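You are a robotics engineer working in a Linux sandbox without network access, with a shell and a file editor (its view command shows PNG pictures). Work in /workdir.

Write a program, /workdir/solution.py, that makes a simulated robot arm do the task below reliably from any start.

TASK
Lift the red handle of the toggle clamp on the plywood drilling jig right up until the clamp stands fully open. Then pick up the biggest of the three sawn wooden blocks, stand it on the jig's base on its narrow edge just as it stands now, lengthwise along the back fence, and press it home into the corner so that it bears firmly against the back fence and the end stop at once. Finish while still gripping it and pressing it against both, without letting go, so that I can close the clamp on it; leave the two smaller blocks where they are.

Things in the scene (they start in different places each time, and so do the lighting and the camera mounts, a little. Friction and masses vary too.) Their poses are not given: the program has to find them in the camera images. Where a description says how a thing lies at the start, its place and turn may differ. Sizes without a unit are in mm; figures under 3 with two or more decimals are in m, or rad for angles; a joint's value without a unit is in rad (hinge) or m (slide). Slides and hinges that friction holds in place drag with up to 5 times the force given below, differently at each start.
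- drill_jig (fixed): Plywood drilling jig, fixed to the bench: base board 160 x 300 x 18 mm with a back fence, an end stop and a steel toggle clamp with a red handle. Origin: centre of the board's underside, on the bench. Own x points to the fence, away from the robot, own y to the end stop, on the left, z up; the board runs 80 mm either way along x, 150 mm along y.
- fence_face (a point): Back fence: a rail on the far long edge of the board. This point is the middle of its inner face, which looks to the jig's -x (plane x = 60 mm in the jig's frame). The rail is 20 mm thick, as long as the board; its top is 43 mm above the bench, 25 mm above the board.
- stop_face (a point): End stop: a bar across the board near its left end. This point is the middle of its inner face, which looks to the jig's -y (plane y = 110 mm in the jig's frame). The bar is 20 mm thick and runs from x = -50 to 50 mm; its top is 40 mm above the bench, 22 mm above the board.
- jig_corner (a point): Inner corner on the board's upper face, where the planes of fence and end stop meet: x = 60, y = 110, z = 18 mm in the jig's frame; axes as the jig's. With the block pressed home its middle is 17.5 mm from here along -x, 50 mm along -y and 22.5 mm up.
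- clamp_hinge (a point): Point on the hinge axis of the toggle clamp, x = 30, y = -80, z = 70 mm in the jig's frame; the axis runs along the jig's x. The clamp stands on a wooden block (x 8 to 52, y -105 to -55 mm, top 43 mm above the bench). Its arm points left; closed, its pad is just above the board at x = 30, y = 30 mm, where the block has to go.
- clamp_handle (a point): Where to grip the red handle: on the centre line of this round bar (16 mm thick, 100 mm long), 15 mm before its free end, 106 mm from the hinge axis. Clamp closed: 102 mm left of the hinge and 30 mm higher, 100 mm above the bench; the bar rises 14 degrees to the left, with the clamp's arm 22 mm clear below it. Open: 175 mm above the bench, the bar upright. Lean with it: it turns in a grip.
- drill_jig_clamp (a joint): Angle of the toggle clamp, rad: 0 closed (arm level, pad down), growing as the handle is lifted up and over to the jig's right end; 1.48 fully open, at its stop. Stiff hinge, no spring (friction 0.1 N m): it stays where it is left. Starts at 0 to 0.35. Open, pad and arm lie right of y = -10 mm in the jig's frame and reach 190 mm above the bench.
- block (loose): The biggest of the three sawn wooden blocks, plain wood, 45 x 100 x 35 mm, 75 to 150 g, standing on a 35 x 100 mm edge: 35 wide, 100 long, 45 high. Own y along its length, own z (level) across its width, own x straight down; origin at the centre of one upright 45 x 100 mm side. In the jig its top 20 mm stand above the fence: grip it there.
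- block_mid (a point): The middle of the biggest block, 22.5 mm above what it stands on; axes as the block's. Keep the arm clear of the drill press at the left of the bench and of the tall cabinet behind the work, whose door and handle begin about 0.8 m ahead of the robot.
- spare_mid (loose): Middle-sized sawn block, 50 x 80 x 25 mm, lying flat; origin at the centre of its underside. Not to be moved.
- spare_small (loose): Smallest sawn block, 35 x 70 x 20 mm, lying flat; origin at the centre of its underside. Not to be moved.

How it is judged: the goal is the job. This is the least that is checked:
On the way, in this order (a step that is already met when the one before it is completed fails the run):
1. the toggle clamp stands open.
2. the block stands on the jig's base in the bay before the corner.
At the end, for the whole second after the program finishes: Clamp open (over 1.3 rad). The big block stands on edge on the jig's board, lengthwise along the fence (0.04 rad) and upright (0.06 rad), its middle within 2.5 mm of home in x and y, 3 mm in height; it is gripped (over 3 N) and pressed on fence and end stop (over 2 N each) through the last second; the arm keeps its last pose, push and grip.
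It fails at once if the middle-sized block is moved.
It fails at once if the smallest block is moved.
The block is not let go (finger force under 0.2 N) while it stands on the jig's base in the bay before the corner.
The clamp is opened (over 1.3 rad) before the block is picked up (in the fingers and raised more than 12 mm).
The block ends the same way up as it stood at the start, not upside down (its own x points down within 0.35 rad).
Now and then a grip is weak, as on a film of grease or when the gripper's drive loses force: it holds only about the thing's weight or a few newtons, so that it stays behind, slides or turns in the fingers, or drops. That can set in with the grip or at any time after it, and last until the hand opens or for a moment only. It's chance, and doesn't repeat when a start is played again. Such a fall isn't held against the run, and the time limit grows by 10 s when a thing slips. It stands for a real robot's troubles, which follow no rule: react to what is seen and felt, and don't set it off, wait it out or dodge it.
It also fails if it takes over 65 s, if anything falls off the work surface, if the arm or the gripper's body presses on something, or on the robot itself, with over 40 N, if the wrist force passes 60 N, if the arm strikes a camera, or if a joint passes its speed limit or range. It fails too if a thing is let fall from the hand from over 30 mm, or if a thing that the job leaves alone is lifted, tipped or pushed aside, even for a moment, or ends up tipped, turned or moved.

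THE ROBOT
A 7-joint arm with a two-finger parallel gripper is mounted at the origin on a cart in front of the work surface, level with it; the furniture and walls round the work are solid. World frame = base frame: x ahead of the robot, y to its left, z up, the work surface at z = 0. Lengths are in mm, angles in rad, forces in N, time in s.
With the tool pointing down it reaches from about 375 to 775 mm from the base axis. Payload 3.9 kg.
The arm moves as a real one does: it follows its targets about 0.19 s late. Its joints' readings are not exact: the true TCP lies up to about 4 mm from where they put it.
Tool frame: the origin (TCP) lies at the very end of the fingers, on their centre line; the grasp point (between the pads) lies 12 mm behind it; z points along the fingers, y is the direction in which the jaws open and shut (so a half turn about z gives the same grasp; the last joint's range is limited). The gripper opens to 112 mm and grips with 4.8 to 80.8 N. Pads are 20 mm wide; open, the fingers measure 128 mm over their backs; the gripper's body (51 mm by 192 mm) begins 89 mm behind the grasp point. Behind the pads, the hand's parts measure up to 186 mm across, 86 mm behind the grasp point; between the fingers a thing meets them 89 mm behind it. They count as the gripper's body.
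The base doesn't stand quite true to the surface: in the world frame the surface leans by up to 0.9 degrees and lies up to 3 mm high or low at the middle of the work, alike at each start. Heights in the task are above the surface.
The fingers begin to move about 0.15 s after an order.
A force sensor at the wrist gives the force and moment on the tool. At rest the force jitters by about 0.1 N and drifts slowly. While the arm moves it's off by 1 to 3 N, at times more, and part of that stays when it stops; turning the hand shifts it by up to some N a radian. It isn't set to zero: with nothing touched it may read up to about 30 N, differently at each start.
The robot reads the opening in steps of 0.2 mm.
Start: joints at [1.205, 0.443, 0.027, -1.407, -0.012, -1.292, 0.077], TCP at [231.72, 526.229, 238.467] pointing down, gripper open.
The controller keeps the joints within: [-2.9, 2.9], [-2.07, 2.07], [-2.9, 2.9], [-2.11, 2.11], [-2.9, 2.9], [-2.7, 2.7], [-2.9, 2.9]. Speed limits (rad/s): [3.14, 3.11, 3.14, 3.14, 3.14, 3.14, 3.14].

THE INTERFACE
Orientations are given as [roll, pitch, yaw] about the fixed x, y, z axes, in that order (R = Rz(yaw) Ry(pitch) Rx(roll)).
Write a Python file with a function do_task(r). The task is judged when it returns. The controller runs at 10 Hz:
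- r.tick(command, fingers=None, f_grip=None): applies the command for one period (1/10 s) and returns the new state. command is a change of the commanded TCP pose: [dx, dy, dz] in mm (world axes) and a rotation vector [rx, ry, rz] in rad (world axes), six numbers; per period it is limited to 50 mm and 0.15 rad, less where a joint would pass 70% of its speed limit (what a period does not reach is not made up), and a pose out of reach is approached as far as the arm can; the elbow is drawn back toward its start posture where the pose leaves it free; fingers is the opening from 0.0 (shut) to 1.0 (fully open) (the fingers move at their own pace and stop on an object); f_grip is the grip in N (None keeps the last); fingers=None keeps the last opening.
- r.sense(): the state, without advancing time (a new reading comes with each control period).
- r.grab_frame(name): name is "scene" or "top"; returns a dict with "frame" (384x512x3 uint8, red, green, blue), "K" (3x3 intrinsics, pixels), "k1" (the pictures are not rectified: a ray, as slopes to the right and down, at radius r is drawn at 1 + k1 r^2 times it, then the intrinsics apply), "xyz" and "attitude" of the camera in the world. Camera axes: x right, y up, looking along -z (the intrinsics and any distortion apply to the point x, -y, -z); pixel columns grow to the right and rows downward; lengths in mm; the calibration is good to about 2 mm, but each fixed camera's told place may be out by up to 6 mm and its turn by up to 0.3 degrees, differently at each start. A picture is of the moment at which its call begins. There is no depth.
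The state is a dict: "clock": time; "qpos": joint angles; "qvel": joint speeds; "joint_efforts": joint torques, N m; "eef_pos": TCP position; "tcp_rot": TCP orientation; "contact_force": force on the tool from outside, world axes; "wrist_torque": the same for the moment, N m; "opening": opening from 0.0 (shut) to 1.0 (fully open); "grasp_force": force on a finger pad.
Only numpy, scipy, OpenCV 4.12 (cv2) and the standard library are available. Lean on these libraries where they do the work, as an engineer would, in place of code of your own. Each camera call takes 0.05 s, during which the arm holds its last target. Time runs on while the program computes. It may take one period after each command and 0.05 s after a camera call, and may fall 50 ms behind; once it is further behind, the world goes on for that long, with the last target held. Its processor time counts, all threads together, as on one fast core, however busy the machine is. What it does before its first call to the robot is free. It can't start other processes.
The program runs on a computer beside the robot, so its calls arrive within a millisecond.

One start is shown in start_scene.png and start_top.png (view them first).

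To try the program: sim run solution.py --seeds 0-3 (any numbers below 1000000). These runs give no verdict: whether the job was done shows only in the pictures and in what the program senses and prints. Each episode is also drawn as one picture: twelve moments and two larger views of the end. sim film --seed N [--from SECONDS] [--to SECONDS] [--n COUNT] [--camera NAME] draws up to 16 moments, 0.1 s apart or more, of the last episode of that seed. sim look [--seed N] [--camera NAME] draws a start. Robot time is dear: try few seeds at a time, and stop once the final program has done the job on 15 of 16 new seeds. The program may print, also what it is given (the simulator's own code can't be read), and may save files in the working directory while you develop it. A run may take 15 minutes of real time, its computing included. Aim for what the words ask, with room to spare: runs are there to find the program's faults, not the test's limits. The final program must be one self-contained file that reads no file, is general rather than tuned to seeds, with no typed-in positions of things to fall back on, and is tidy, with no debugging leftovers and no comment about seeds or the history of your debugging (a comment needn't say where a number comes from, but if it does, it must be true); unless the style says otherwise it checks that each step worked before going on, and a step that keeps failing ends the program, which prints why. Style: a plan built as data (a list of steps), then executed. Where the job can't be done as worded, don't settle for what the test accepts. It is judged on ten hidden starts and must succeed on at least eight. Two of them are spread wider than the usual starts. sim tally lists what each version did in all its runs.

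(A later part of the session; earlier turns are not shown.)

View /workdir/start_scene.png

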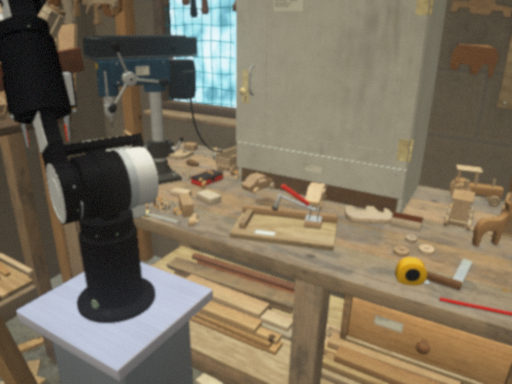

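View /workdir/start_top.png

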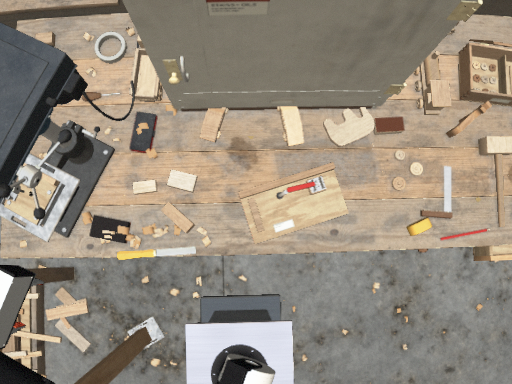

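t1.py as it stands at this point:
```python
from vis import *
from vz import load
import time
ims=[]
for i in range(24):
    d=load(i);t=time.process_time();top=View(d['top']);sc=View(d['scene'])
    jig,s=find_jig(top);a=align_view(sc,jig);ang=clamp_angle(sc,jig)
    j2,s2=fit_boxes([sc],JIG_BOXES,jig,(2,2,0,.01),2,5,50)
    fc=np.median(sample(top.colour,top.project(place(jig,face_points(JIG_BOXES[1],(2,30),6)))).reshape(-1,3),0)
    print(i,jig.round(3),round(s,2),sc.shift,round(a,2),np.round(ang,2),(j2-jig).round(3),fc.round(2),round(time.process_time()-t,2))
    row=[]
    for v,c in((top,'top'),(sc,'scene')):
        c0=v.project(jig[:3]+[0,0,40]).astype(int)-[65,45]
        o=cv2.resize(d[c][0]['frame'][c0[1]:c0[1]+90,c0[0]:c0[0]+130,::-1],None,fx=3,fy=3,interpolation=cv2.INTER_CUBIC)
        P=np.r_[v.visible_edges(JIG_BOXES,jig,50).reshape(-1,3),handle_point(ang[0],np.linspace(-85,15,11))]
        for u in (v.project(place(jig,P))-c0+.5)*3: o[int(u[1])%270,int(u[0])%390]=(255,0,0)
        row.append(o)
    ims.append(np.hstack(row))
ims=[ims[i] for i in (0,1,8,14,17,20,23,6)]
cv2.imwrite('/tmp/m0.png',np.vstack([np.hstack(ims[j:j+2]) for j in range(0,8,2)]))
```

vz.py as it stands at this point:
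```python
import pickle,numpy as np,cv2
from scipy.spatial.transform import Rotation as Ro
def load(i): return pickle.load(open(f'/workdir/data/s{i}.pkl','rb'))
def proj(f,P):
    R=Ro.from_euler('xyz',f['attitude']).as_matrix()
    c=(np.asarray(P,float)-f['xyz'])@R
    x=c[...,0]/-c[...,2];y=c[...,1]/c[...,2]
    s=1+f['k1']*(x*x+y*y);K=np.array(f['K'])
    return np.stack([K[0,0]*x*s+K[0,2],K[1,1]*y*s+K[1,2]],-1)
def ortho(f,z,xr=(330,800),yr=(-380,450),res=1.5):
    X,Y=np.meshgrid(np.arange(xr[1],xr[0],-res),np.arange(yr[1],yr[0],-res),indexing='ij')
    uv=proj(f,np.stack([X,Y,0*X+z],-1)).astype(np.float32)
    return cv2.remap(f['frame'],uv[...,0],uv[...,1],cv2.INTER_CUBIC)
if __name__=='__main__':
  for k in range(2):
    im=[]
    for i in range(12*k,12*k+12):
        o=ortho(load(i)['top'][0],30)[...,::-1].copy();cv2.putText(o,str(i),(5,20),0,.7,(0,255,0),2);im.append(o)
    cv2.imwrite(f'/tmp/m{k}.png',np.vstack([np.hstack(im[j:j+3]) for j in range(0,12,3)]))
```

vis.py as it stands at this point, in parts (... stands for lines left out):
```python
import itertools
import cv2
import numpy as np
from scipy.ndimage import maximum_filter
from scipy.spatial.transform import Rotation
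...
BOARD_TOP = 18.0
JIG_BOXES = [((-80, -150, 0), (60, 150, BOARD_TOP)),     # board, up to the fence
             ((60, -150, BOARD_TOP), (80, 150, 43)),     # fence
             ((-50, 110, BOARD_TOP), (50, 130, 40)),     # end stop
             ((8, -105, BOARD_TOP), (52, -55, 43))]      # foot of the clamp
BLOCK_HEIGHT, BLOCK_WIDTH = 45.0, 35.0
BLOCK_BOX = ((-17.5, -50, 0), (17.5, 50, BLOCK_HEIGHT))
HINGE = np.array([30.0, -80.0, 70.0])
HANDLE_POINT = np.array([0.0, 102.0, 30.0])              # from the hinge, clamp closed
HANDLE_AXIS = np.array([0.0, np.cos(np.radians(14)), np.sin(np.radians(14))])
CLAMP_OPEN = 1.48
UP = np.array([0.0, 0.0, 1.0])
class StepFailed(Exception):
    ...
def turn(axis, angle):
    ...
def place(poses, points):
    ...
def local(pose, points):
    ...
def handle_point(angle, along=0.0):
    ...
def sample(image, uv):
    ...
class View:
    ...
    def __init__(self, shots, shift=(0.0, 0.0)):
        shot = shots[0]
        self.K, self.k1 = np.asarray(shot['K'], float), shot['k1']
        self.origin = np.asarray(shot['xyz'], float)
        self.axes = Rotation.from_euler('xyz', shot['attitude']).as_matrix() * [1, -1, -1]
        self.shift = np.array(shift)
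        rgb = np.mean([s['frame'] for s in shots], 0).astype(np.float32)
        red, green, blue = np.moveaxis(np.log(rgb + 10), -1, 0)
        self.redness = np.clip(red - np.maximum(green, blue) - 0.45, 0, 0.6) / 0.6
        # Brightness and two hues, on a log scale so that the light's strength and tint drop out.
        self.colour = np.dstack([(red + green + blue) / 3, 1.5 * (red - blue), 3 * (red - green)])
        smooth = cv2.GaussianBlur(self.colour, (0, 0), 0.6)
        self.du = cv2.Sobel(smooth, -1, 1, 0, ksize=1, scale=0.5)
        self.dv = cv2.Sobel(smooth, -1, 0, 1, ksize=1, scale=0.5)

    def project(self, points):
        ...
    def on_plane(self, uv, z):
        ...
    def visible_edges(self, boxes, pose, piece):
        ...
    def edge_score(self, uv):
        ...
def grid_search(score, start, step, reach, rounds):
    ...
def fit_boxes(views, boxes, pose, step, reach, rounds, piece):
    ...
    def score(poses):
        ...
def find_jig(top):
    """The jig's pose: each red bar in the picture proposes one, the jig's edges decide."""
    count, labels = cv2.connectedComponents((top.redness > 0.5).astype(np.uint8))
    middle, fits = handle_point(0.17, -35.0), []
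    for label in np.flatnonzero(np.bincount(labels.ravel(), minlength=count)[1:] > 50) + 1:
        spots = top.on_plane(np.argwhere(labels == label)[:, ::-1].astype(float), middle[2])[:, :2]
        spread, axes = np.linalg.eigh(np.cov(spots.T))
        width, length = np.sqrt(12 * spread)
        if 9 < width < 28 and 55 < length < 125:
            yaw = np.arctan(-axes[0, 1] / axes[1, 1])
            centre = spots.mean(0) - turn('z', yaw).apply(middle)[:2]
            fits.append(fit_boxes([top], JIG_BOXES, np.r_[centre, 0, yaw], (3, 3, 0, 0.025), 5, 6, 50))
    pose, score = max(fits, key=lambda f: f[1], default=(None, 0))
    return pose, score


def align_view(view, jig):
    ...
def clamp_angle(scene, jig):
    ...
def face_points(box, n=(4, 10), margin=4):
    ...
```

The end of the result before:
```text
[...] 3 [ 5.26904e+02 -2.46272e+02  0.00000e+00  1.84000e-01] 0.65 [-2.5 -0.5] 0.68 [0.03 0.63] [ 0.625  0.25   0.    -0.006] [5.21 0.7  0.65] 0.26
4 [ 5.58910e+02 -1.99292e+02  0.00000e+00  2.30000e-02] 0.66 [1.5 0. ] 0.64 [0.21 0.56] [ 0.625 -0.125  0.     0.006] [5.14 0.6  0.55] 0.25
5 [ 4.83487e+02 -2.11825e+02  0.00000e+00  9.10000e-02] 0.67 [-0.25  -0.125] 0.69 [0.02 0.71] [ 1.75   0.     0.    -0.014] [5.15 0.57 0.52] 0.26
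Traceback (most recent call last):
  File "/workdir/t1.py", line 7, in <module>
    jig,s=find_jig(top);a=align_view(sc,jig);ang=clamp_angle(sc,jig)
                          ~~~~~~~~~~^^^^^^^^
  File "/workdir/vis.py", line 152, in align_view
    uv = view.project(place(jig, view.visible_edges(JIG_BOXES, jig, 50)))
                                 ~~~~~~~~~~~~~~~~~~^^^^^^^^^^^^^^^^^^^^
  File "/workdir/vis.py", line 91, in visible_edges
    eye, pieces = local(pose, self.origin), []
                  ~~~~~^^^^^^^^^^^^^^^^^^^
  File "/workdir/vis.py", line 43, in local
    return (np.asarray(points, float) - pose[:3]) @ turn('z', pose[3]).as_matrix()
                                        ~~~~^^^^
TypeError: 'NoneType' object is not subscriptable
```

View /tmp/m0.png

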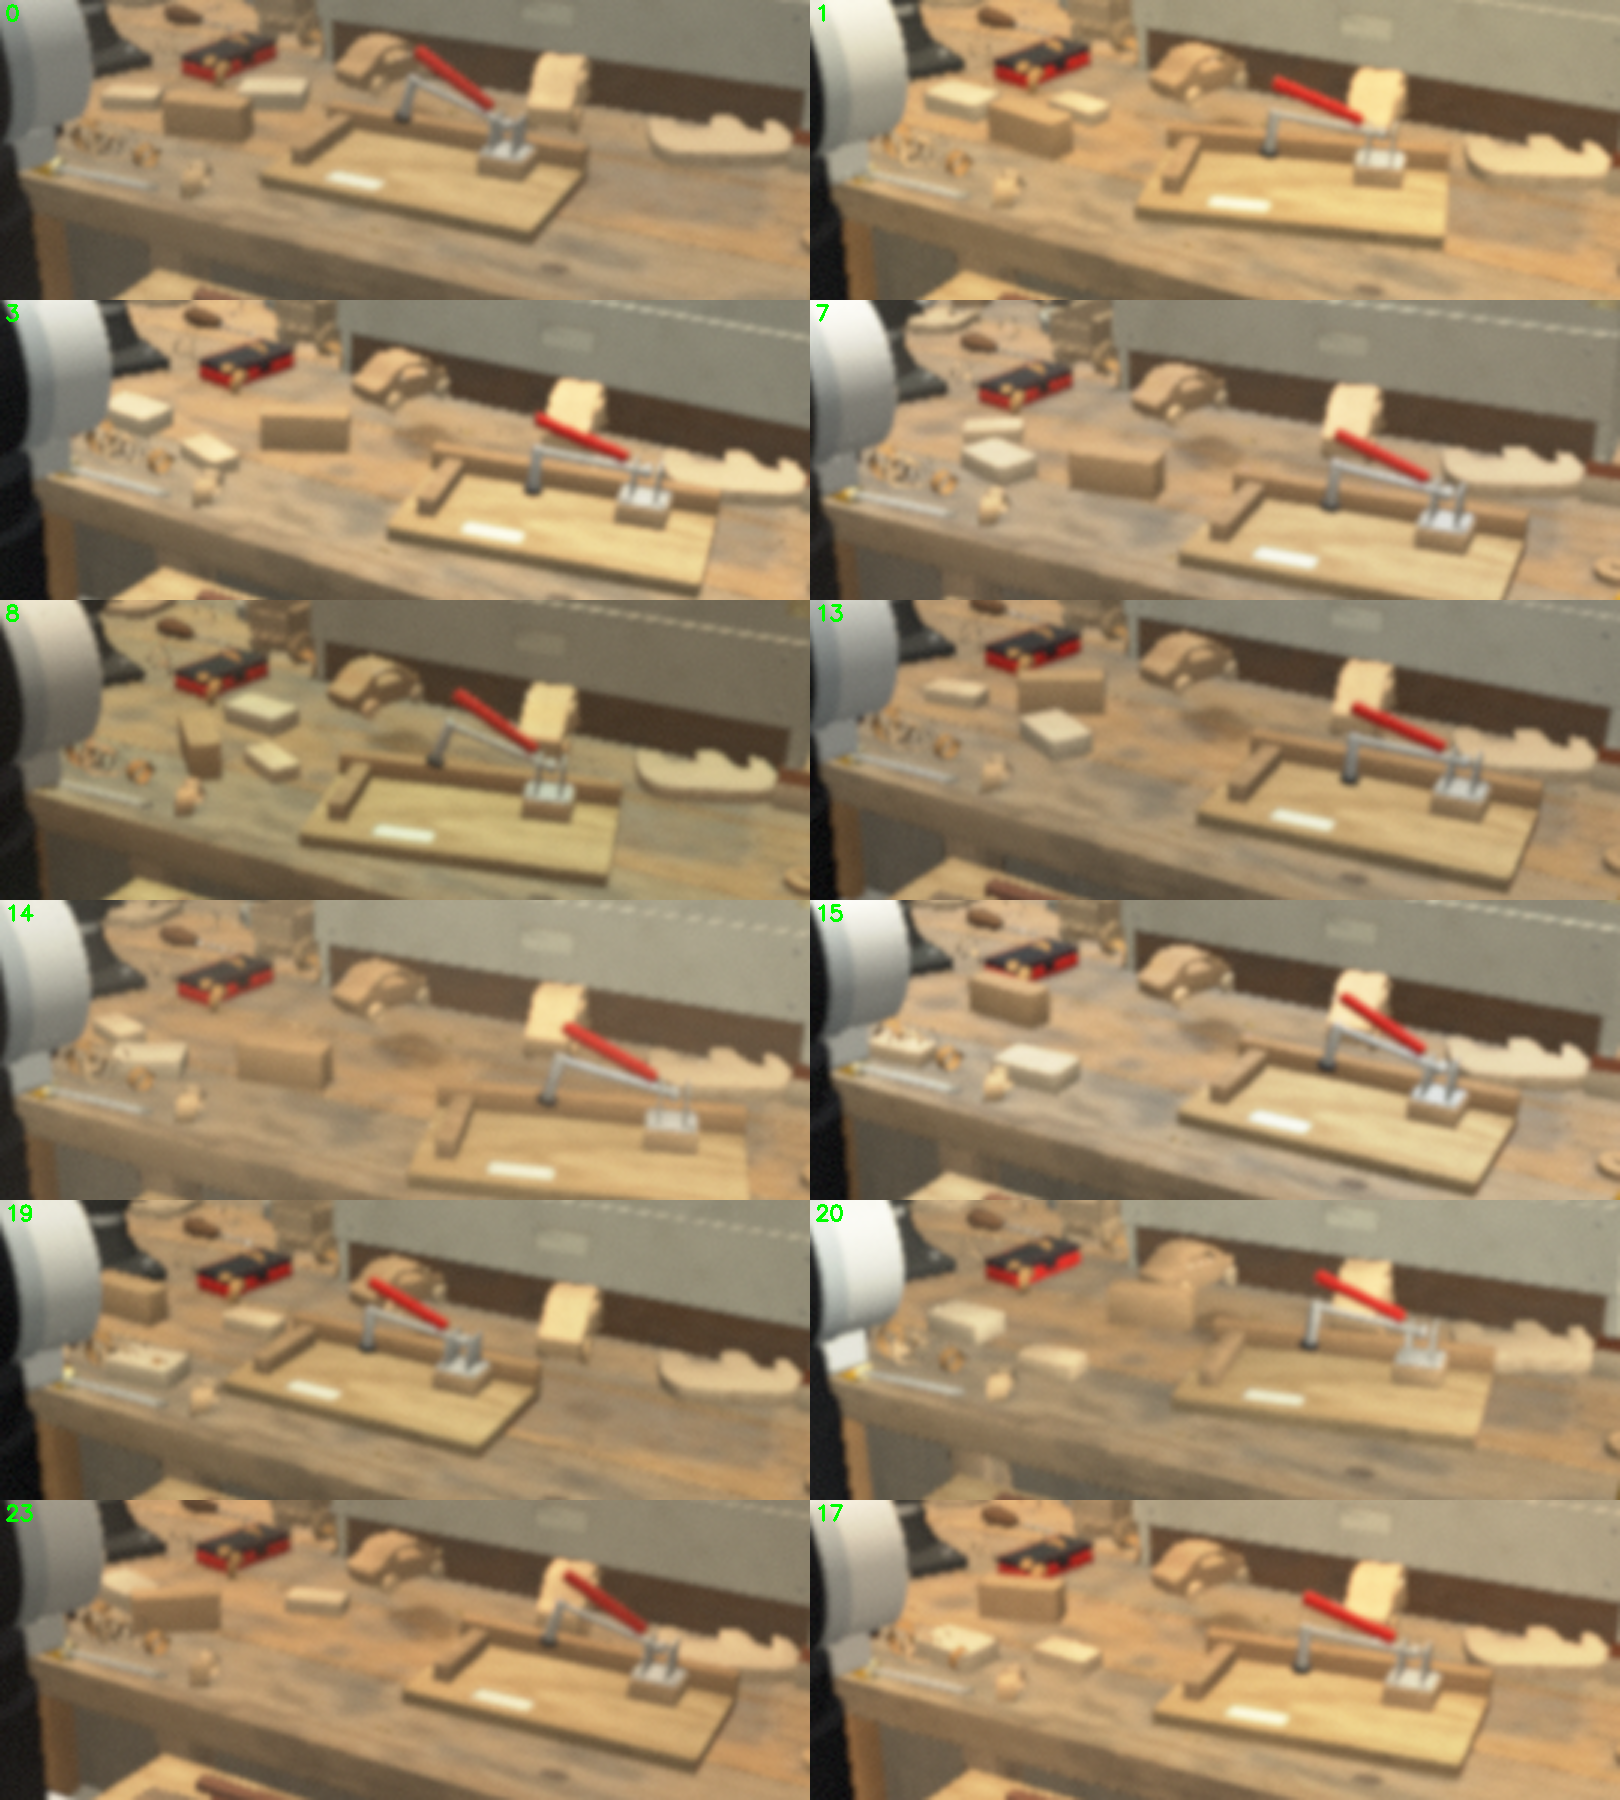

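```bash
cd /workdir; python3 - <<'E'
s=open('vis.py').read()
s=s.replace("np.clip(red - np.maximum(green, blue) - 0.45, 0, 0.6) / 0.6","np.clip((red - np.maximum(green, blue) - 0.35) / 0.4, 0, 1)")
s=s.replace("(3, 3, 0, 0.025), 5, 6, 50","(3, 3, 0, 0.03), 6, 6, 50")
s+='''

def block_proposals(top, jig, base, count=40):
    """Poses at which the top view shows an evenly coloured, outlined patch the size of the block's top."""
    cell, yaws = 3.0, np.arange(-np.pi / 2, np.pi / 2, np.pi / 30)
    axis = np.arange(-560, 560, cell)
    wood = np.median(sample(top.colour, top.project(place(jig, face_points(JIG_BOXES[1], (2, 30), 6)))), 0)
'''
open('vis.py','w').write(s[:s.index('\n\ndef block_proposals')])
E
python3 t1.py; python3 - <<'E'
import sys;sys.path.insert(0,'/workdir')
from vz import *
for i in range(24):
    d=load(i);o=[]
    for c in('top','scene'):
        l=np.log(d[c][0]['frame']+10.);r=l[...,0]-l[...,1:].max(-1)
        r=r[150:250,240:380]
        o.append(np.percentile(r,[50,95,99.5]).round(2))
    print(i,*o)
E
```

View /tmp/m0.png

```text
0 [ 5.20504e+02 -1.12287e+02  0.00000e+00  7.00000e-03] 0.65 [ 0.5  -0.25] 0.61 [0.31 0.83] [-0.125 -0.5    0.    -0.009] [5.19 0.73 0.66] 0.38
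1 [ 5.38293e+02 -1.57383e+02  0.00000e+00  2.95000e-01] 0.66 [ 3.5 -0.5] 0.66 [0.13 0.88] [ 0.25   0.625  0.    -0.011] [5.17 0.73 0.57] 0.34
2 [ 5.58771e+02 -2.48146e+02  0.00000e+00  3.10000e-02] 0.68 [-2.    0.75] 0.63 [0.22 0.81] [ 0.    -0.25   0.     0.001] [5.21 0.69 0.62] 0.36
3 [ 5.27081e+02 -2.47542e+02  0.00000e+00  1.83000e-01] 0.65 [-2.875 -0.625] 0.68 [0.03 0.78] [ 0.375  0.125  0.    -0.004] [5.22 0.7  0.64] 0.36
4 [ 5.58964e+02 -1.99276e+02  0.00000e+00  2.20000e-02] 0.66 [1.5 0. ] 0.64 [0.21 0.76] [ 0.125 -0.125  0.     0.008] [5.14 0.6  0.55] 0.33
5 [ 4.83537e+02 -2.11844e+02  0.00000e+00  9.10000e-02] 0.67 [-0.25  -0.125] 0.69 [0.02 0.82] [ 1.5    0.     0.    -0.015] [5.15 0.57 0.52] 0.35
6 [ 4.93775e+02 -2.41924e+02  0.00000e+00  1.32000e-01] 0.62 [-1.375 -3.   ] 0.65 [0.34 0.75] [ 0.    -0.125  0.    -0.019] [5.11 0.59 0.54] 0.35
7 [ 4.80370e+02 -2.71436e+02  0.00000e+00  8.50000e-02] 0.67 [1.125 0.75 ] 0.65 [0.1  0.78] [ 0.25   0.75   0.    -0.013] [5.14 0.63 0.58] 0.36
8 [ 4.96148e+02 -1.80399e+02  0.00000e+00  2.52000e-01] 0.67 [ 1.25 -1.25] 0.7 [0.32 0.81] [ 0.375  0.25   0.    -0.006] [5.17 0.64 0.52] 0.36
9 [ 5.37460e+02 -1.97169e+02  0.00000e+00  2.36000e-01] 0.66 [-1.375 -0.25 ] 0.7 [0.25 0.81] [-0.75  -0.125  0.    -0.004] [5.16 0.59 0.55] 0.36
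10 [ 5.23408e+02 -2.84349e+02  0.00000e+00  5.20000e-02] 0.65 [ 1.875 -1.375] 0.59 [0.2  0.87] [ 0.125  0.     0.    -0.006] [5.17 0.74 0.65] 0.35
11 [ 5.23519e+02 -2.69558e+02  0.00000e+00  1.10000e-02] 0.69 [-0.25   0.625] 0.6 [0.06 0.84] [ 0.5   -0.25   0.     0.012] [5.18 0.7  0.63] 0.36
12 [ 4.97276e+02 -1.92381e+02  0.00000e+00  5.40000e-02] 0.65 [2.625 0.875] 0.67 [0.13 0.83] [ 0.    -0.25   0.     0.014] [5.15 0.63 0.58] 0.37
13 [ 5.26178e+02 -2.63905e+02  0.00000e+00  9.00000e-02] 0.65 [1.5  0.75] 0.63 [0.03 0.82] [-1.  0.  0.  0.] [5.17 0.6  0.55] 0.38
14 [ 4.82396e+02 -2.88351e+02  0.00000e+00  2.70000e-01] 0.63 [ 1.    -0.625] 0.59 [0.24 0.81] [-0.125  0.     0.    -0.013] [5.17 0.73 0.64] 0.35
15 [ 5.15861e+02 -2.45182e+02  0.00000e+00  1.80000e-02] 0.65 [2.25  1.625] 0.66 [0.21 0.77] [-0.75  -0.75   0.     0.014] [5.18 0.59 0.54] 0.36
16 [ 4.91327e+02 -1.76778e+02  0.00000e+00  1.09000e-01] 0.65 [-1.25  -0.375] 0.69 [0.24 0.83] [ 0.     0.     0.    -0.006] [5.22 0.59 0.53] 0.36
17 [ 4.99540e+02 -2.07602e+02  0.00000e+00  1.22000e-01] 0.66 [ 0.5 -1.5] 0.63 [0.08 0.84] [ 0.125  0.125  0.    -0.003] [5.09 0.64 0.51] 0.35
18 [ 5.55227e+02 -1.64604e+02  0.00000e+00  2.30000e-02] 0.65 [2.875 0.25 ] 0.61 [0.35 0.82] [-0.125 -0.125  0.     0.001] [5.18 0.75 0.68] 0.35
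19 [ 5.24313e+02 -4.31350e+01  0.00000e+00  2.20000e-02] 0.64 [-0.75  2.  ] 0.61 [0.12 0.83] [-0.125 -0.125  0.    -0.002] [5.17 0.62 0.54] 0.35
20 [ 5.45204e+02 -2.22638e+02  0.00000e+00  1.68000e-01] 0.61 [ 0.25 -1.5 ] 0.55 [0.16 0.78] [ 0.125  0.5    0.    -0.016] [5.07 0.72 0.66] 0.36
21 [ 5.54761e+02 -1.26756e+02  0.00000e+00  3.10000e-02] 0.67 [ 0.875 -1.375] 0.64 [0.25 0.9 ] [ 0.5   -0.5    0.     0.011] [5.14 0.61 0.57] 0.34
22 [ 5.01703e+02 -1.58654e+02  0.00000e+00  2.06000e-01] 0.65 [-1.75   1.375] 0.66 [0.18 0.77] [ 0.5    0.     0.    -0.007] [5.13 0.59 0.54] 0.34
23 [ 5.47990e+02 -2.59718e+02  0.00000e+00  2.60000e-02] 0.65 [-1.625 -0.875] 0.64 [0.24 0.8 ] [-0.25  -0.75   0.     0.009] [5.17 0.78 0.69] 0.36
0 [0.15 0.22 1.01] [0.14 0.21 0.87]
1 [0.11 0.19 1.  ] [0.16 0.25 1.04]
2 [0.12 0.2  1.02] [0.15 0.24 1.  ]
3 [0.15 0.22 0.99] [0.13 0.22 0.91]
4 [0.11 0.19 1.02] [0.12 0.22 0.84]
5 [0.11 0.18 1.01] [0.1  0.25 1.05]
6 [0.12 0.18 0.84] [0.12 0.2  0.8 ]
7 [0.12 0.19 1.01] [0.12 0.22 0.86]
8 [0.11 0.18 1.01] [0.1  0.23 0.86]
9 [0.12 0.18 1.01] [0.12 0.24 0.99]
10 [0.15 0.22 0.98] [0.17 0.25 0.95]
11 [0.13 0.21 1.03] [0.17 0.25 1.  ]
12 [0.13 0.19 1.01] [0.13 0.21 0.95]
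13 [0.11 0.18 0.88] [0.14 0.23 0.97]
14 [0.15 0.22 1.02] [0.15 0.22 0.86]
15 [0.12 0.18 0.85] [0.11 0.23 0.93]
16 [0.11 0.18 0.99] [0.11 0.23 1.01]
17 [0.11 0.17 0.88] [0.18 0.28 1.03]
18 [0.15 0.22 1.02] [0.16 0.24 0.88]
19 [0.11 0.18 0.92] [0.14 0.24 0.93]
20 [0.15 0.22 0.9 ] [0.14 0.23 0.95]
21 [0.12 0.19 0.9 ] [0.12 0.23 1.09]
22 [0.11 0.18 1.01] [0.11 0.2  0.8 ]
23 [0.15 0.23 1.02] [0.19 0.26 0.86]
```

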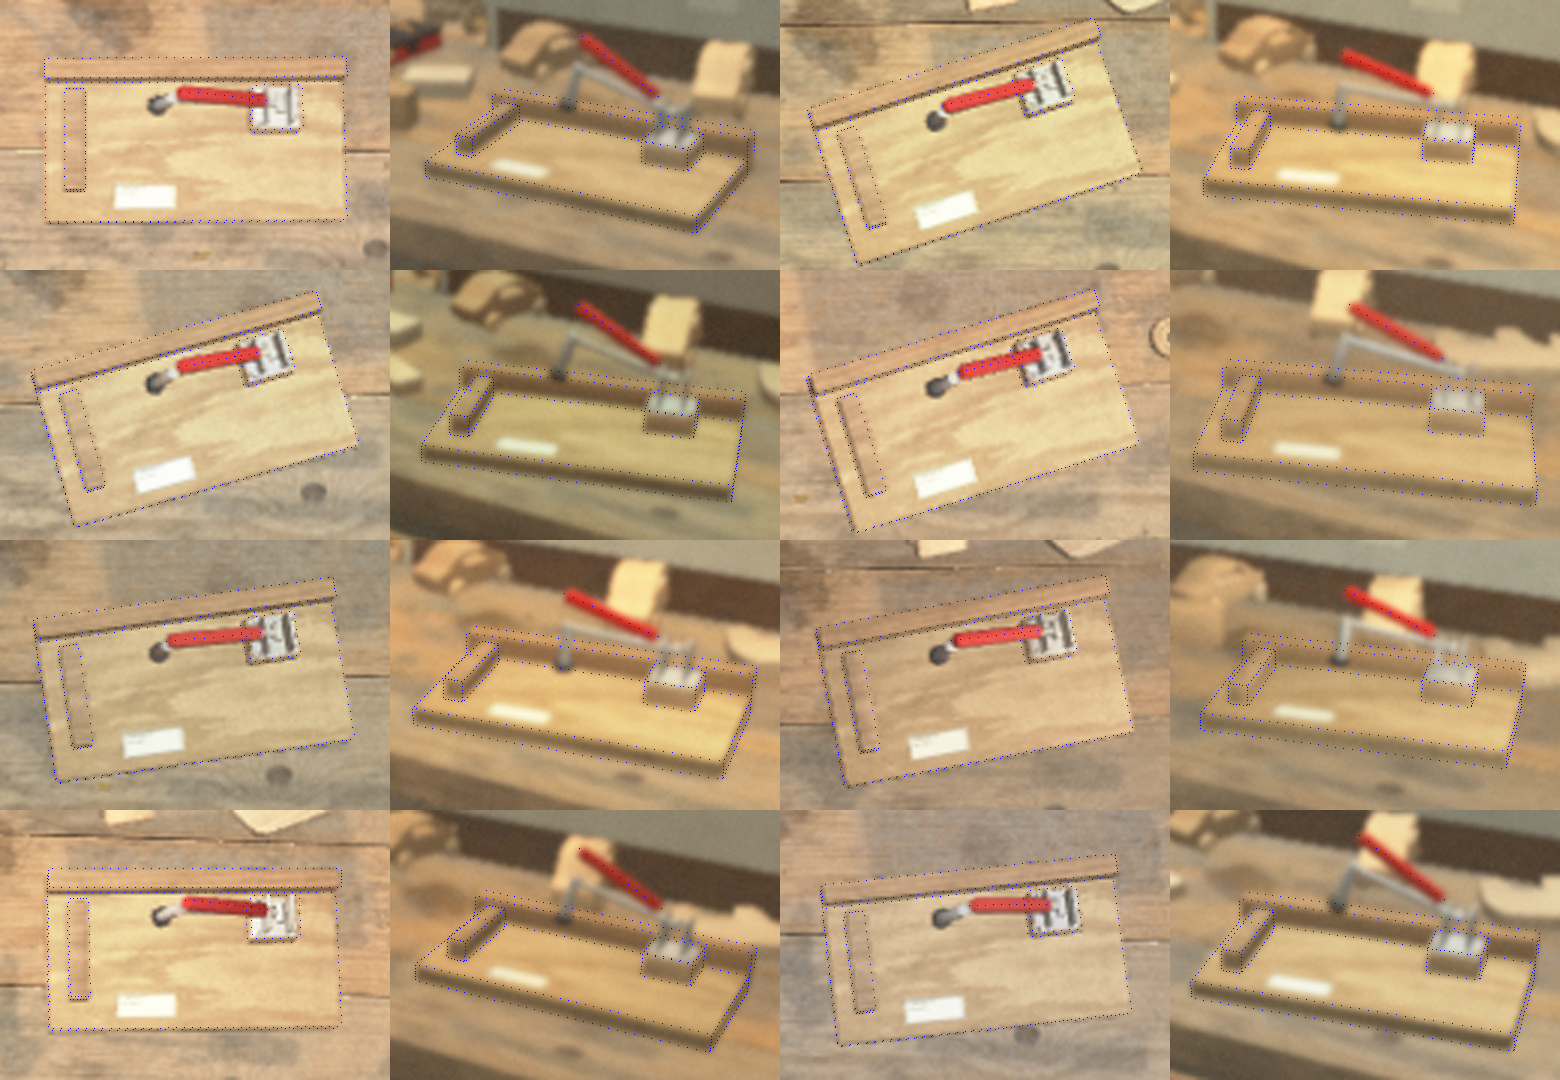

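```bash
cd /workdir; cat >> vis.py <<'E'


def patch_score(mean, variance, wood):
    """Log-likelihood-like score of a patch for being evenly of the wood's colour."""
    return -np.linalg.norm(mean - wood, axis=-1) - np.sqrt(np.maximum(variance, 0).sum(-1))


def block_proposals(top, jig, wood, count=30):
    """Poses within reach at which the top view shows an outlined patch like the block's top."""
    cell = 3.0
    x, y = np.meshgrid(np.arange(300, 850, cell), np.arange(-550, 550, cell), indexing='ij')
    ground = np.dstack([x, y, np.full_like(x, BLOCK_HEIGHT)])
    plan = sample(top.colour, top.project(ground))
    slopes = np.gradient(plan, axis=(0, 1))
    size = int(np.hypot(*x.shape))
    yaws, scores = np.arange(-np.pi / 2, np.pi / 2, np.pi / 36), []
    for yaw in yaws:
        warp = cv2.getRotationMatrix2D((x.shape[1] / 2, x.shape[0] / 2), -np.degrees(yaw), 1)
        warp[:, 2] += (size - np.array(x.shape[::-1])) / 2
        image = cv2.warpAffine(plan, warp, (size, size))
        mean = cv2.blur(image, (29, 9))
        score = patch_score(mean, cv2.blur(image * image, (29, 9)) - mean * mean, wood)
        for axis, window, half in ((0, (31, 1), 6), (1, (1, 11), 17)):
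            step = np.linalg.norm(np.gradient(cv2.blur(image, window), axis=axis), axis=-1)
            step = maximum_filter(step / (step + 0.04), 2)
            score += (np.roll(step, half, axis) + np.roll(step, -half, axis)) / 4
        scores.append(cv2.warpAffine(score, warp, x.shape[::-1], flags=cv2.WARP_INVERSE_MAP | cv2.INTER_LINEAR))
    scores = np.array(scores)
    rows = np.argwhere((scores == maximum_filter(scores, 5, mode='wrap')) & (np.hypot(x, y) < 820))
    poses = np.array([[x[i, j], y[i, j], 0, yaws[k]] for k, i, j in rows[np.argsort(-scores[tuple(rows.T)])[:400]]])
    off_jig = np.any(np.abs(local(jig, poses[:, :3])[:, :2]) > (90, 160), axis=1)
    return poses[off_jig][:count]


def find_block(top, scene, jig):
    wood = np.median(sample(top.colour, top.project(place(jig, face_points(JIG_BOXES[1], (2, 30), 6)))), 0)
    fits = []
    for n,pose in enumerate(block_proposals(top, jig, wood)):
        pose, edges = fit_boxes([top, scene], [BLOCK_BOX], pose, (2, 2, 0, 0.04), 2, 3, 35)
        patch = sample(top.colour, top.project(place(pose, face_points(BLOCK_BOX))))
        e=[v.edge_score(v.project(place(pose,v.visible_edges([BLOCK_BOX],pose,35)))) for v in (top,scene)]
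        fits.append((edges + patch_score(patch.mean(0), patch.var(0), wood), pose,n,np.round(e,2),(patch.mean(0)-wood).round(2),patch.std(0).round(2)))
    return sorted(fits, key=lambda f: -f[0])
E
cat > t2.py <<'E'
from vis import *
from vz import load
import time
np.set_printoptions(suppress=True,precision=2,linewidth=200)
ims=[]
for i in range(24):
    d=load(i);top=View(d['top']);sc=View(d['scene'])
    jig,s=find_jig(top);a=align_view(sc,jig);t=time.process_time()
    F=find_block(top,sc,jig);b=F[0][1]
    o=[f for f in F if np.linalg.norm(f[1][:2]-b[:2])>15][0]
    print(i,round(time.process_time()-t,2),round(F[0][0],2),*F[0][1:],'|',round(o[0],2),*o[1:])
    row=[]
    for v,c in((top,'top'),(sc,'scene')):
        c0=v.project(b[:3]+[0,0,22]).astype(int)-[27,22]
        o=cv2.resize(d[c][0]['frame'][c0[1]:c0[1]+44,c0[0]:c0[0]+54,::-1],None,fx=4,fy=4,interpolation=cv2.INTER_CUBIC)
        P=v.visible_edges([BLOCK_BOX],b,35).reshape(-1,3)
        for u in (v.project(place(b,P))-c0+.5)*4: o[int(u[1])%176,int(u[0])%216]=(255,0,0)
        row.append(o)
    ims.append(np.hstack(row))
cv2.imwrite('/tmp/m0.png',np.vstack([np.hstack(ims[j:j+4]) for j in range(0,24,4)]))
E
python3 t2.py
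```

View /tmp/m0.png

```text
0 1.53 0.39 [535.   171.     0.     0.14] 4 [0.67 0.59] [ 0.09 -0.1  -0.15] [0.02 0.02 0.03] | 0.27 [528.5  278.5    0.     0.01] 21 [0.57 0.49] [ 0.05 -0.08 -0.12] [0.05 0.06 0.07]
1 1.37 0.39 [522.   162.     0.    -0.14] 7 [0.68 0.59] [ 0.09 -0.08 -0.14] [0.03 0.03 0.05] | 0.38 [521.5  254.5    0.    -0.06] 10 [0.54 0.56] [ 0.02 -0.06 -0.07] [0.05 0.04 0.03]
2 1.31 0.33 [547.5   35.5    0.    -0.61] 4 [0.66 0.56] [ 0.09 -0.11 -0.19] [0.02 0.03 0.03] | 0.22 [529.   -50.     0.     0.02] 5 [0.58 0.43] [-0.01 -0.12 -0.12] [0.1  0.05 0.05]
3 1.29 0.43 [572.5   79.5    0.     0.49] 7 [0.72 0.64] [ 0.09 -0.1  -0.16] [0.01 0.01 0.02] | 0.25 [522.5  374.5    0.     0.04] 0 [0.53 0.35] [ 0.05 -0.07 -0.1 ] [0.03 0.04 0.04]
4 1.33 0.51 [614.   201.5    0.     0.21] 3 [0.7  0.65] [ 0.09 -0.06 -0.08] [0.02 0.01 0.01] | 0.29 [519.    82.     0.    -0.03] 6 [0.48 0.48] [ 0.01 -0.07 -0.08] [0.05 0.05 0.05]
5 1.32 0.56 [677.   165.     0.    -0.51] 0 [0.81 0.65] [ 0.1  -0.06 -0.08] [0.02 0.01 0.02] | 0.28 [627.   173.5    0.    -0.32] 22 [0.33 0.6 ] [ 0.05 -0.07 -0.08] [0.03 0.05 0.04]
6 1.55 0.52 [595.5  183.     0.     0.34] 5 [0.63 0.71] [ 0.09 -0.06 -0.07] [0.02 0.01 0.01] | 0.29 [522.   253.5    0.     0.02] 6 [0.5  0.39] [ 0.05 -0.05 -0.06] [0.02 0.04 0.03]
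7 1.64 0.39 [520.    17.     0.     0.11] 7 [0.6  0.55] [ 0.1  -0.07 -0.09] [0.02 0.01 0.02] | 0.26 [523.   244.5    0.     0.01] 2 [0.49 0.34] [ 0.05 -0.06 -0.07] [0.03 0.04 0.03]
8 1.71 0.45 [502.   149.     0.    -0.82] 1 [0.68 0.6 ] [ 0.1  -0.08 -0.1 ] [0.02 0.02 0.02] | 0.29 [523.5  241.5    0.     0.01] 17 [0.49 0.4 ] [ 0.04 -0.06 -0.07] [0.03 0.03 0.03]
9 1.7 0.51 [612.   256.5    0.    -0.08] 0 [0.74 0.64] [ 0.09 -0.07 -0.09] [0.03 0.01 0.03] | 0.29 [ 530.5  -404.5     0.      0.06] 6 [0.47 0.32] [ 0.01 -0.03 -0.04] [0.03 0.04 0.04]
10 1.68 0.32 [600.   258.     0.     0.11] 0 [0.69 0.44] [ 0.08 -0.09 -0.14] [0.02 0.02 0.05] | 0.24 [524.5  367.5    0.     0.04] 2 [0.48 0.34] [ 0.05 -0.07 -0.08] [0.02 0.03 0.03]
11 1.7 0.37 [494.  113.    0.    0.3] 0 [0.7  0.53] [ 0.07 -0.09 -0.11] [0.05 0.04 0.06] | 0.28 [516.5  -68.     0.     0.03] 13 [0.62 0.37] [-0.   -0.08 -0.1 ] [0.06 0.04 0.04]
12 1.75 0.5 [619.    55.5    0.     0.53] 1 [0.69 0.68] [ 0.08 -0.06 -0.08] [0.04 0.01 0.02] | 0.32 [525.   277.5    0.     0.03] 17 [0.54 0.49] [ 0.02 -0.06 -0.07] [0.07 0.05 0.04]
13 1.74 0.4 [613.5  156.5    0.     0.54] 16 [0.61 0.54] [ 0.09 -0.07 -0.09] [0.02 0.01 0.02] | 0.27 [534.   233.     0.    -0.01] 20 [0.51 0.42] [ 0.02 -0.08 -0.08] [0.06 0.05 0.04]
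14 1.75 0.3 [519.5   65.5    0.     0.14] 11 [0.6  0.47] [ 0.09 -0.09 -0.12] [0.03 0.02 0.04] | 0.23 [576.   -70.5    0.    -0.11] 25 [0.31 0.35] [ 0.02 -0.01 -0.02] [0.03 0.04 0.04]
15 1.71 0.45 [587.   217.5    0.    -0.11] 2 [0.65 0.58] [ 0.08 -0.06 -0.08] [0.02 0.01 0.02] | 0.24 [524.  -46.5   0.   -0. ] 23 [0.49 0.38] [-0.02 -0.08 -0.08] [0.04 0.04 0.04]
16 1.7 0.37 [550.   180.5    0.    -0.66] 12 [0.54 0.66] [ 0.09 -0.09 -0.14] [0.02 0.01 0.03] | 0.26 [517.    77.     0.    -0.01] 1 [0.52 0.42] [ 0.   -0.08 -0.08] [0.05 0.06 0.05]
17 1.68 0.51 [578.   215.     0.     0.23] 1 [0.66 0.67] [ 0.09 -0.06 -0.07] [0.03 0.01 0.01] | 0.3 [616.5  202.5    0.    -1.13] 11 [0.35 0.59] [ 0.04 -0.06 -0.06] [0.06 0.03 0.03]
18 1.51 0.43 [654.5 165.5   0.    0.1] 1 [0.69 0.61] [ 0.09 -0.09 -0.14] [0.02 0.01 0.03] | 0.24 [606.  196.5   0.   -0. ] 27 [0.34 0.49] [ 0.05 -0.06 -0.09] [0.03 0.02 0.04]
19 1.53 0.47 [565.   342.5    0.    -0.08] 3 [0.67 0.61] [ 0.08 -0.07 -0.09] [0.02 0.01 0.02] | 0.28 [746.5   81.5    0.     1.29] 1 [0.45 0.46] [ 0.05 -0.03 -0.03] [0.05 0.06 0.07]
20 1.59 0.33 [640.5   47.     0.     0.23] 3 [0.6  0.41] [ 0.08 -0.05 -0.07] [0.05 0.01 0.02] | 0.26 [522.   319.5    0.    -0.03] 9 [0.51 0.33] [ 0.04 -0.05 -0.06] [0.02 0.05 0.04]
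21 1.6 0.49 [546.5  170.5    0.     0.07] 1 [0.71 0.58] [ 0.09 -0.06 -0.08] [0.02 0.01 0.01] | 0.31 [530.5  269.     0.     0.02] 28 [0.46 0.46] [ 0.04 -0.06 -0.06] [0.02 0.04 0.03]
22 1.71 0.47 [526.5  126.     0.    -0.27] 0 [0.7  0.58] [ 0.1  -0.06 -0.07] [0.03 0.01 0.01] | 0.38 [523.5 243.5   0.    0. ] 25 [0.52 0.55] [ 0.04 -0.06 -0.06] [0.03 0.04 0.03]
23 1.73 0.32 [499.  202.    0.    0.7] 14 [0.7  0.61] [ 0.1  -0.1  -0.17] [0.05 0.05 0.1 ] | 0.25 [524.   -61.     0.     0.02] 9 [0.59 0.37] [ 0.03 -0.09 -0.11] [0.05 0.04 0.04]
```

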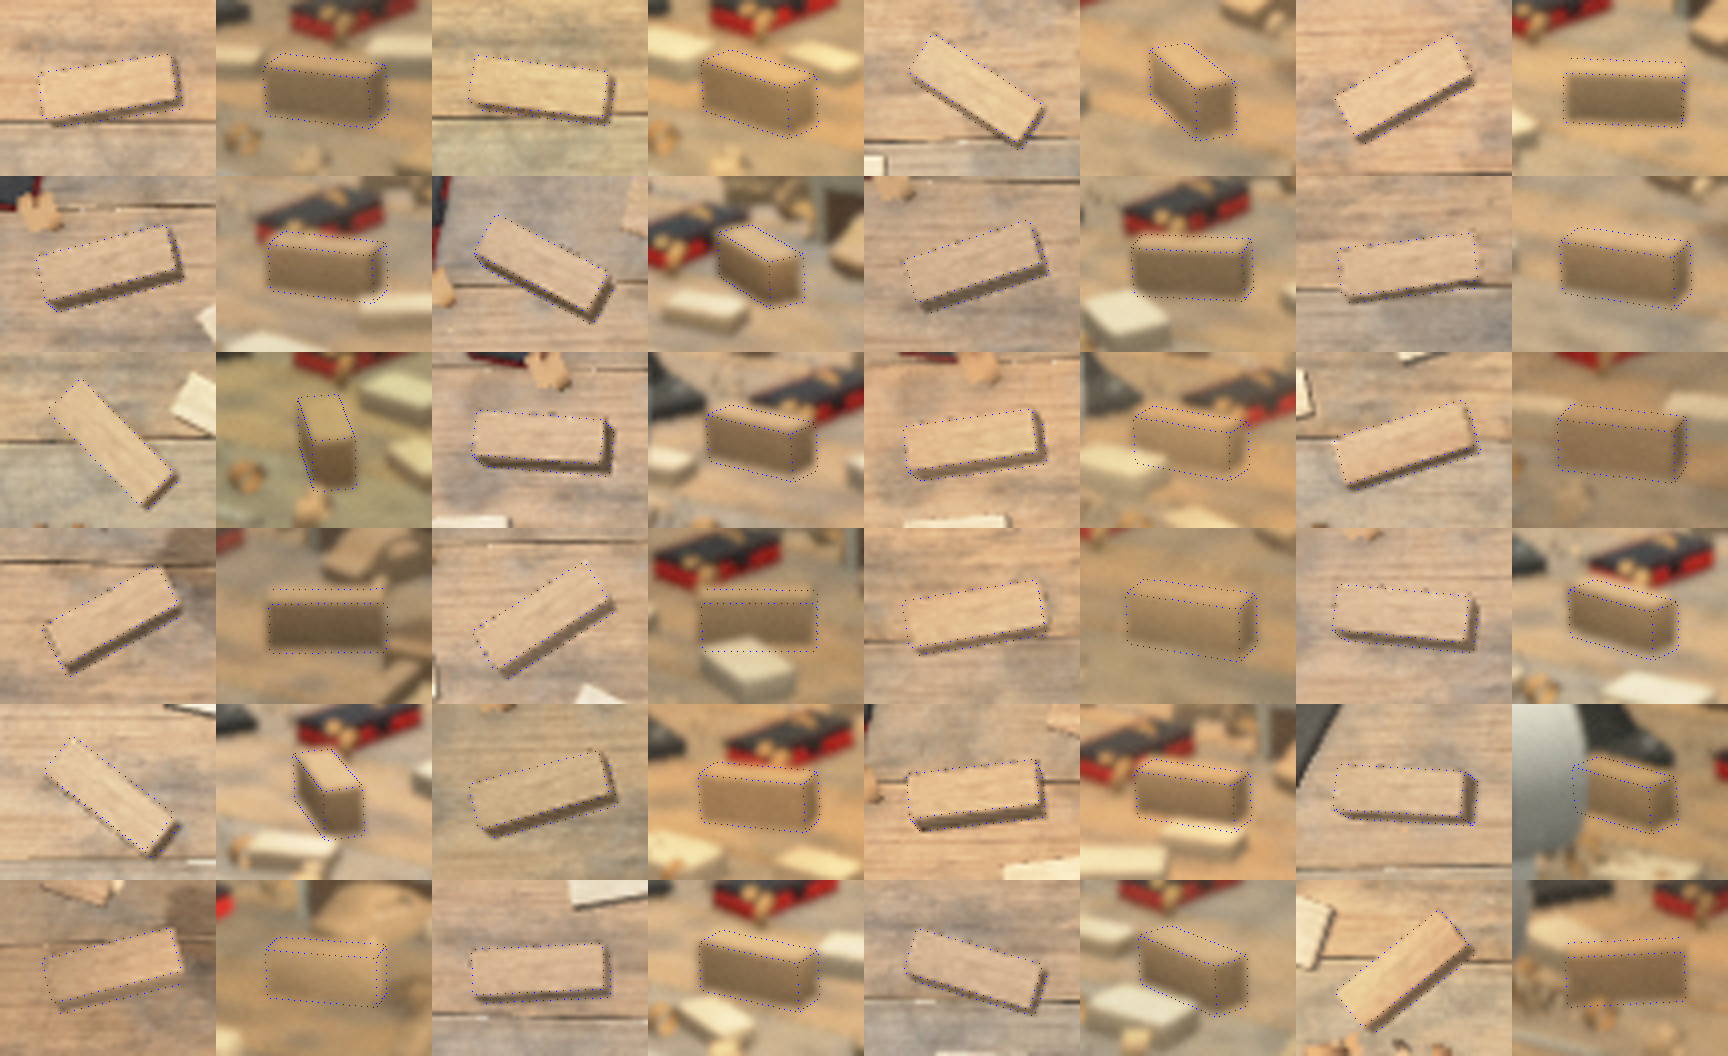

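```bash
cd /workdir; python3 - <<'E'
s=open('vis.py').read()
s=s.replace("(2, 30), 6)))), 0)\n    fits","(2, 30), 6)))), 0) + (0.09, -0.08, -0.11)\n    fits")
s=s.replace("""        fits.append((edges + patch_score(patch.mean(0), patch.var(0), wood), pose,n,""","""        sh=shade(top,pose)
        fits.append((edges + patch_score(patch.mean(0), patch.var(0), wood)+np.clip(sh,0,0.2), pose,n,round(sh,2),""")
s+='''

def shade(view, pose):
    """How much darker the block's upright faces look than its top."""
    eye = local(pose, view.origin)
    t = np.linspace(-0.8, 0.8, 9)[:, None]
    half = np.array(BLOCK_BOX[1]) * [1, 1, 0]
    sides = [half * np.sign(eye) * np.eye(3)[k] + t * half * np.eye(3)[1 - k] + UP * BLOCK_HEIGHT / 2 for k in (0, 1)]
    level = [sample(view.colour, view.project(place(pose, p)))[:, 0] for p in sides + [face_points(BLOCK_BOX)]]
    area = np.abs(eye[:2]) * half[1::-1]
    return np.median(level[2]) - np.average([np.percentile(v, 75) for v in level[:2]], weights=area)
'''
open('vis.py','w').write(s)
E
python3 t2.py
```

```text
0 1.65 0.75 [535.   171.     0.     0.14] 0 0.53 [0.67 0.59] [-0.   -0.02 -0.04] [0.02 0.02 0.03] | 0.59 [528.5  278.5    0.     0.01] 13 0.2 [0.57 0.49] [-0.04 -0.   -0.01] [0.05 0.06 0.07]
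1 1.67 0.75 [522.   162.     0.    -0.14] 1 0.49 [0.68 0.59] [ 0.   -0.   -0.03] [0.03 0.03 0.05] | 0.51 [521.  390.5   0.   -0. ] 7 0.19 [0.54 0.35] [-0.04  0.01  0.03] [0.06 0.04 0.03]
2 1.67 0.68 [547.5   35.5    0.    -0.61] 1 0.42 [0.66 0.56] [ 0.   -0.03 -0.08] [0.02 0.03 0.03] | 0.5 [748.5   65.5    0.     1.29] 0 0.23 [0.5  0.41] [-0.03  0.   -0.01] [0.07 0.06 0.08]
3 1.67 0.78 [572.5   79.5    0.     0.49] 1 0.62 [0.72 0.64] [-0.   -0.02 -0.05] [0.01 0.01 0.02] | 0.42 [707.   359.5    0.    -0.32] 11 0.37 [0.48 0.44] [-0.1  -0.12 -0.07] [0.04 0.04 0.03]
4 1.68 0.81 [614.   201.5    0.     0.21] 2 0.64 [0.7  0.65] [0.   0.02 0.03] [0.02 0.01 0.01] | 0.54 [736.    66.     0.     1.29] 0 0.21 [0.5  0.35] [0.   0.02 0.04] [0.03 0.03 0.02]
5 1.67 0.87 [677.   165.     0.    -0.51] 0 0.68 [0.81 0.65] [0.01 0.02 0.03] [0.02 0.01 0.02] | 0.41 [692.   194.5    0.    -0.44] 9 0.11 [0.52 0.55] [-0.05 -0.06 -0.03] [0.08 0.1  0.08]
6 1.65 0.8 [595.5  183.     0.     0.34] 2 0.56 [0.63 0.71] [0.   0.02 0.04] [0.02 0.01 0.01] | 0.45 [521.5  384.5    0.     0.02] 5 0.17 [0.53 0.33] [-0.04  0.02  0.05] [0.07 0.03 0.03]
7 1.67 0.72 [520.    17.     0.     0.11] 2 0.53 [0.6  0.55] [0.01 0.01 0.02] [0.02 0.01 0.02] | 0.54 [524.   -61.5    0.     0.01] 20 0.41 [0.56 0.41] [-0.06 -0.01  0.02] [0.06 0.04 0.03]
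8 1.68 0.8 [502.   149.     0.    -0.82] 0 0.6 [0.68 0.6 ] [0.01 0.   0.01] [0.02 0.02 0.02] | 0.38 [707.5  361.5    0.    -0.41] 29 0.26 [0.48 0.45] [-0.09 -0.12 -0.09] [0.05 0.07 0.06]
9 1.68 0.82 [612.   256.5    0.    -0.08] 0 0.73 [0.74 0.64] [0.   0.01 0.02] [0.03 0.01 0.03] | 0.53 [749.5   65.5    0.     1.29] 1 0.24 [0.5  0.41] [-0.    0.03  0.04] [0.04 0.05 0.05]
10 1.66 0.67 [600.   258.     0.     0.11] 0 0.5 [0.69 0.44] [-0.01 -0.01 -0.03] [0.02 0.02 0.05] | 0.42 [524.5   82.     0.    -0.05] 14 0.18 [0.48 0.31] [-0.08  0.    0.03] [0.04 0.05 0.04]
11 1.64 0.7 [494.  113.    0.    0.3] 0 0.59 [0.7  0.53] [-0.02 -0.01  0.  ] [0.05 0.04 0.06] | 0.52 [516.5  -68.     0.     0.03] 18 0.36 [0.62 0.37] [-0.09 -0.    0.01] [0.06 0.04 0.04]
12 1.77 0.81 [619.    55.5    0.     0.53] 0 0.66 [0.69 0.68] [-0.01  0.02  0.03] [0.04 0.01 0.02] | 0.39 [746.5   69.5    0.     1.29] 1 0.1 [0.45 0.36] [-0.    0.02  0.04] [0.04 0.04 0.04]
13 1.71 0.72 [613.5  156.5    0.     0.55] 4 0.53 [0.61 0.54] [0.   0.01 0.02] [0.02 0.01 0.02] | 0.58 [625.   137.     0.     0.54] 17 0.53 [0.53 0.33] [-0.    0.01  0.02] [0.03 0.02 0.02]
14 1.75 0.66 [519.5   65.5    0.     0.14] 2 0.44 [0.59 0.47] [-0.   -0.01 -0.01] [0.02 0.02 0.04] | 0.44 [709.   368.5    0.    -0.25] 18 0.29 [0.47 0.47] [-0.1  -0.11 -0.07] [0.05 0.04 0.04]
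15 1.6 0.74 [587.   217.5    0.    -0.11] 2 0.54 [0.65 0.58] [-0.01  0.02  0.03] [0.02 0.01 0.02] | 0.46 [741.5   68.5    0.     1.31] 0 0.13 [0.45 0.38] [-0.01  0.01  0.03] [0.04 0.03 0.03]
16 2.05 0.73 [550.   180.5    0.    -0.66] 2 0.35 [0.54 0.66] [ 0.   -0.01 -0.03] [0.02 0.01 0.03] | 0.47 [733.5   59.5    0.     1.24] 3 0.21 [0.46 0.43] [-0.03  0.02 -0.  ] [0.09 0.07 0.08]
17 2.03 0.79 [578.   215.     0.     0.23] 0 0.57 [0.66 0.67] [-0.    0.02  0.04] [0.03 0.01 0.01] | 0.52 [616.5  202.5    0.    -1.13] 7 0.27 [0.35 0.59] [-0.05  0.02  0.05] [0.06 0.03 0.03]
18 1.95 0.78 [654.5 165.5   0.    0.1] 0 0.57 [0.69 0.61] [-0.   -0.01 -0.03] [0.02 0.01 0.03] | 0.6 [652.5  181.5    0.     0.09] 6 0.5 [0.48 0.58] [-0.03 -0.01 -0.02] [0.08 0.02 0.04]
19 2.15 0.78 [565.   342.5    0.    -0.08] 0 0.55 [0.67 0.61] [-0.01  0.01  0.02] [0.02 0.01 0.02] | 0.51 [568.   369.5    0.    -0.05] 5 0.21 [0.45 0.45] [-0.03 -0.01  0.01] [0.09 0.05 0.03]
20 1.77 0.6 [640.5   47.     0.     0.23] 1 0.26 [0.6  0.41] [-0.01  0.03  0.04] [0.05 0.01 0.02] | 0.42 [522.   319.5    0.    -0.03] 23 0.13 [0.51 0.33] [-0.05  0.03  0.05] [0.02 0.05 0.04]
21 1.88 0.78 [546.5  170.5    0.     0.07] 0 0.52 [0.71 0.58] [-0.    0.02  0.03] [0.02 0.01 0.01] | 0.54 [751.5   68.5    0.     1.24] 3 0.23 [0.53 0.39] [-0.01  0.03  0.05] [0.04 0.04 0.03]
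22 1.97 0.76 [526.5  126.     0.    -0.27] 0 0.45 [0.7  0.58] [0.01 0.02 0.04] [0.03 0.01 0.01] | 0.49 [735.5  60.    0.    1.2] 2 0.19 [0.46 0.39] [-0.01  0.02  0.03] [0.08 0.04 0.03]
23 1.99 0.67 [499.  202.    0.    0.7] 3 0.57 [0.7  0.61] [ 0.01 -0.02 -0.06] [0.05 0.05 0.1 ] | 0.53 [524.   -61.     0.     0.02] 10 0.29 [0.59 0.37] [-0.06 -0.01  0.  ] [0.05 0.04 0.04]
```

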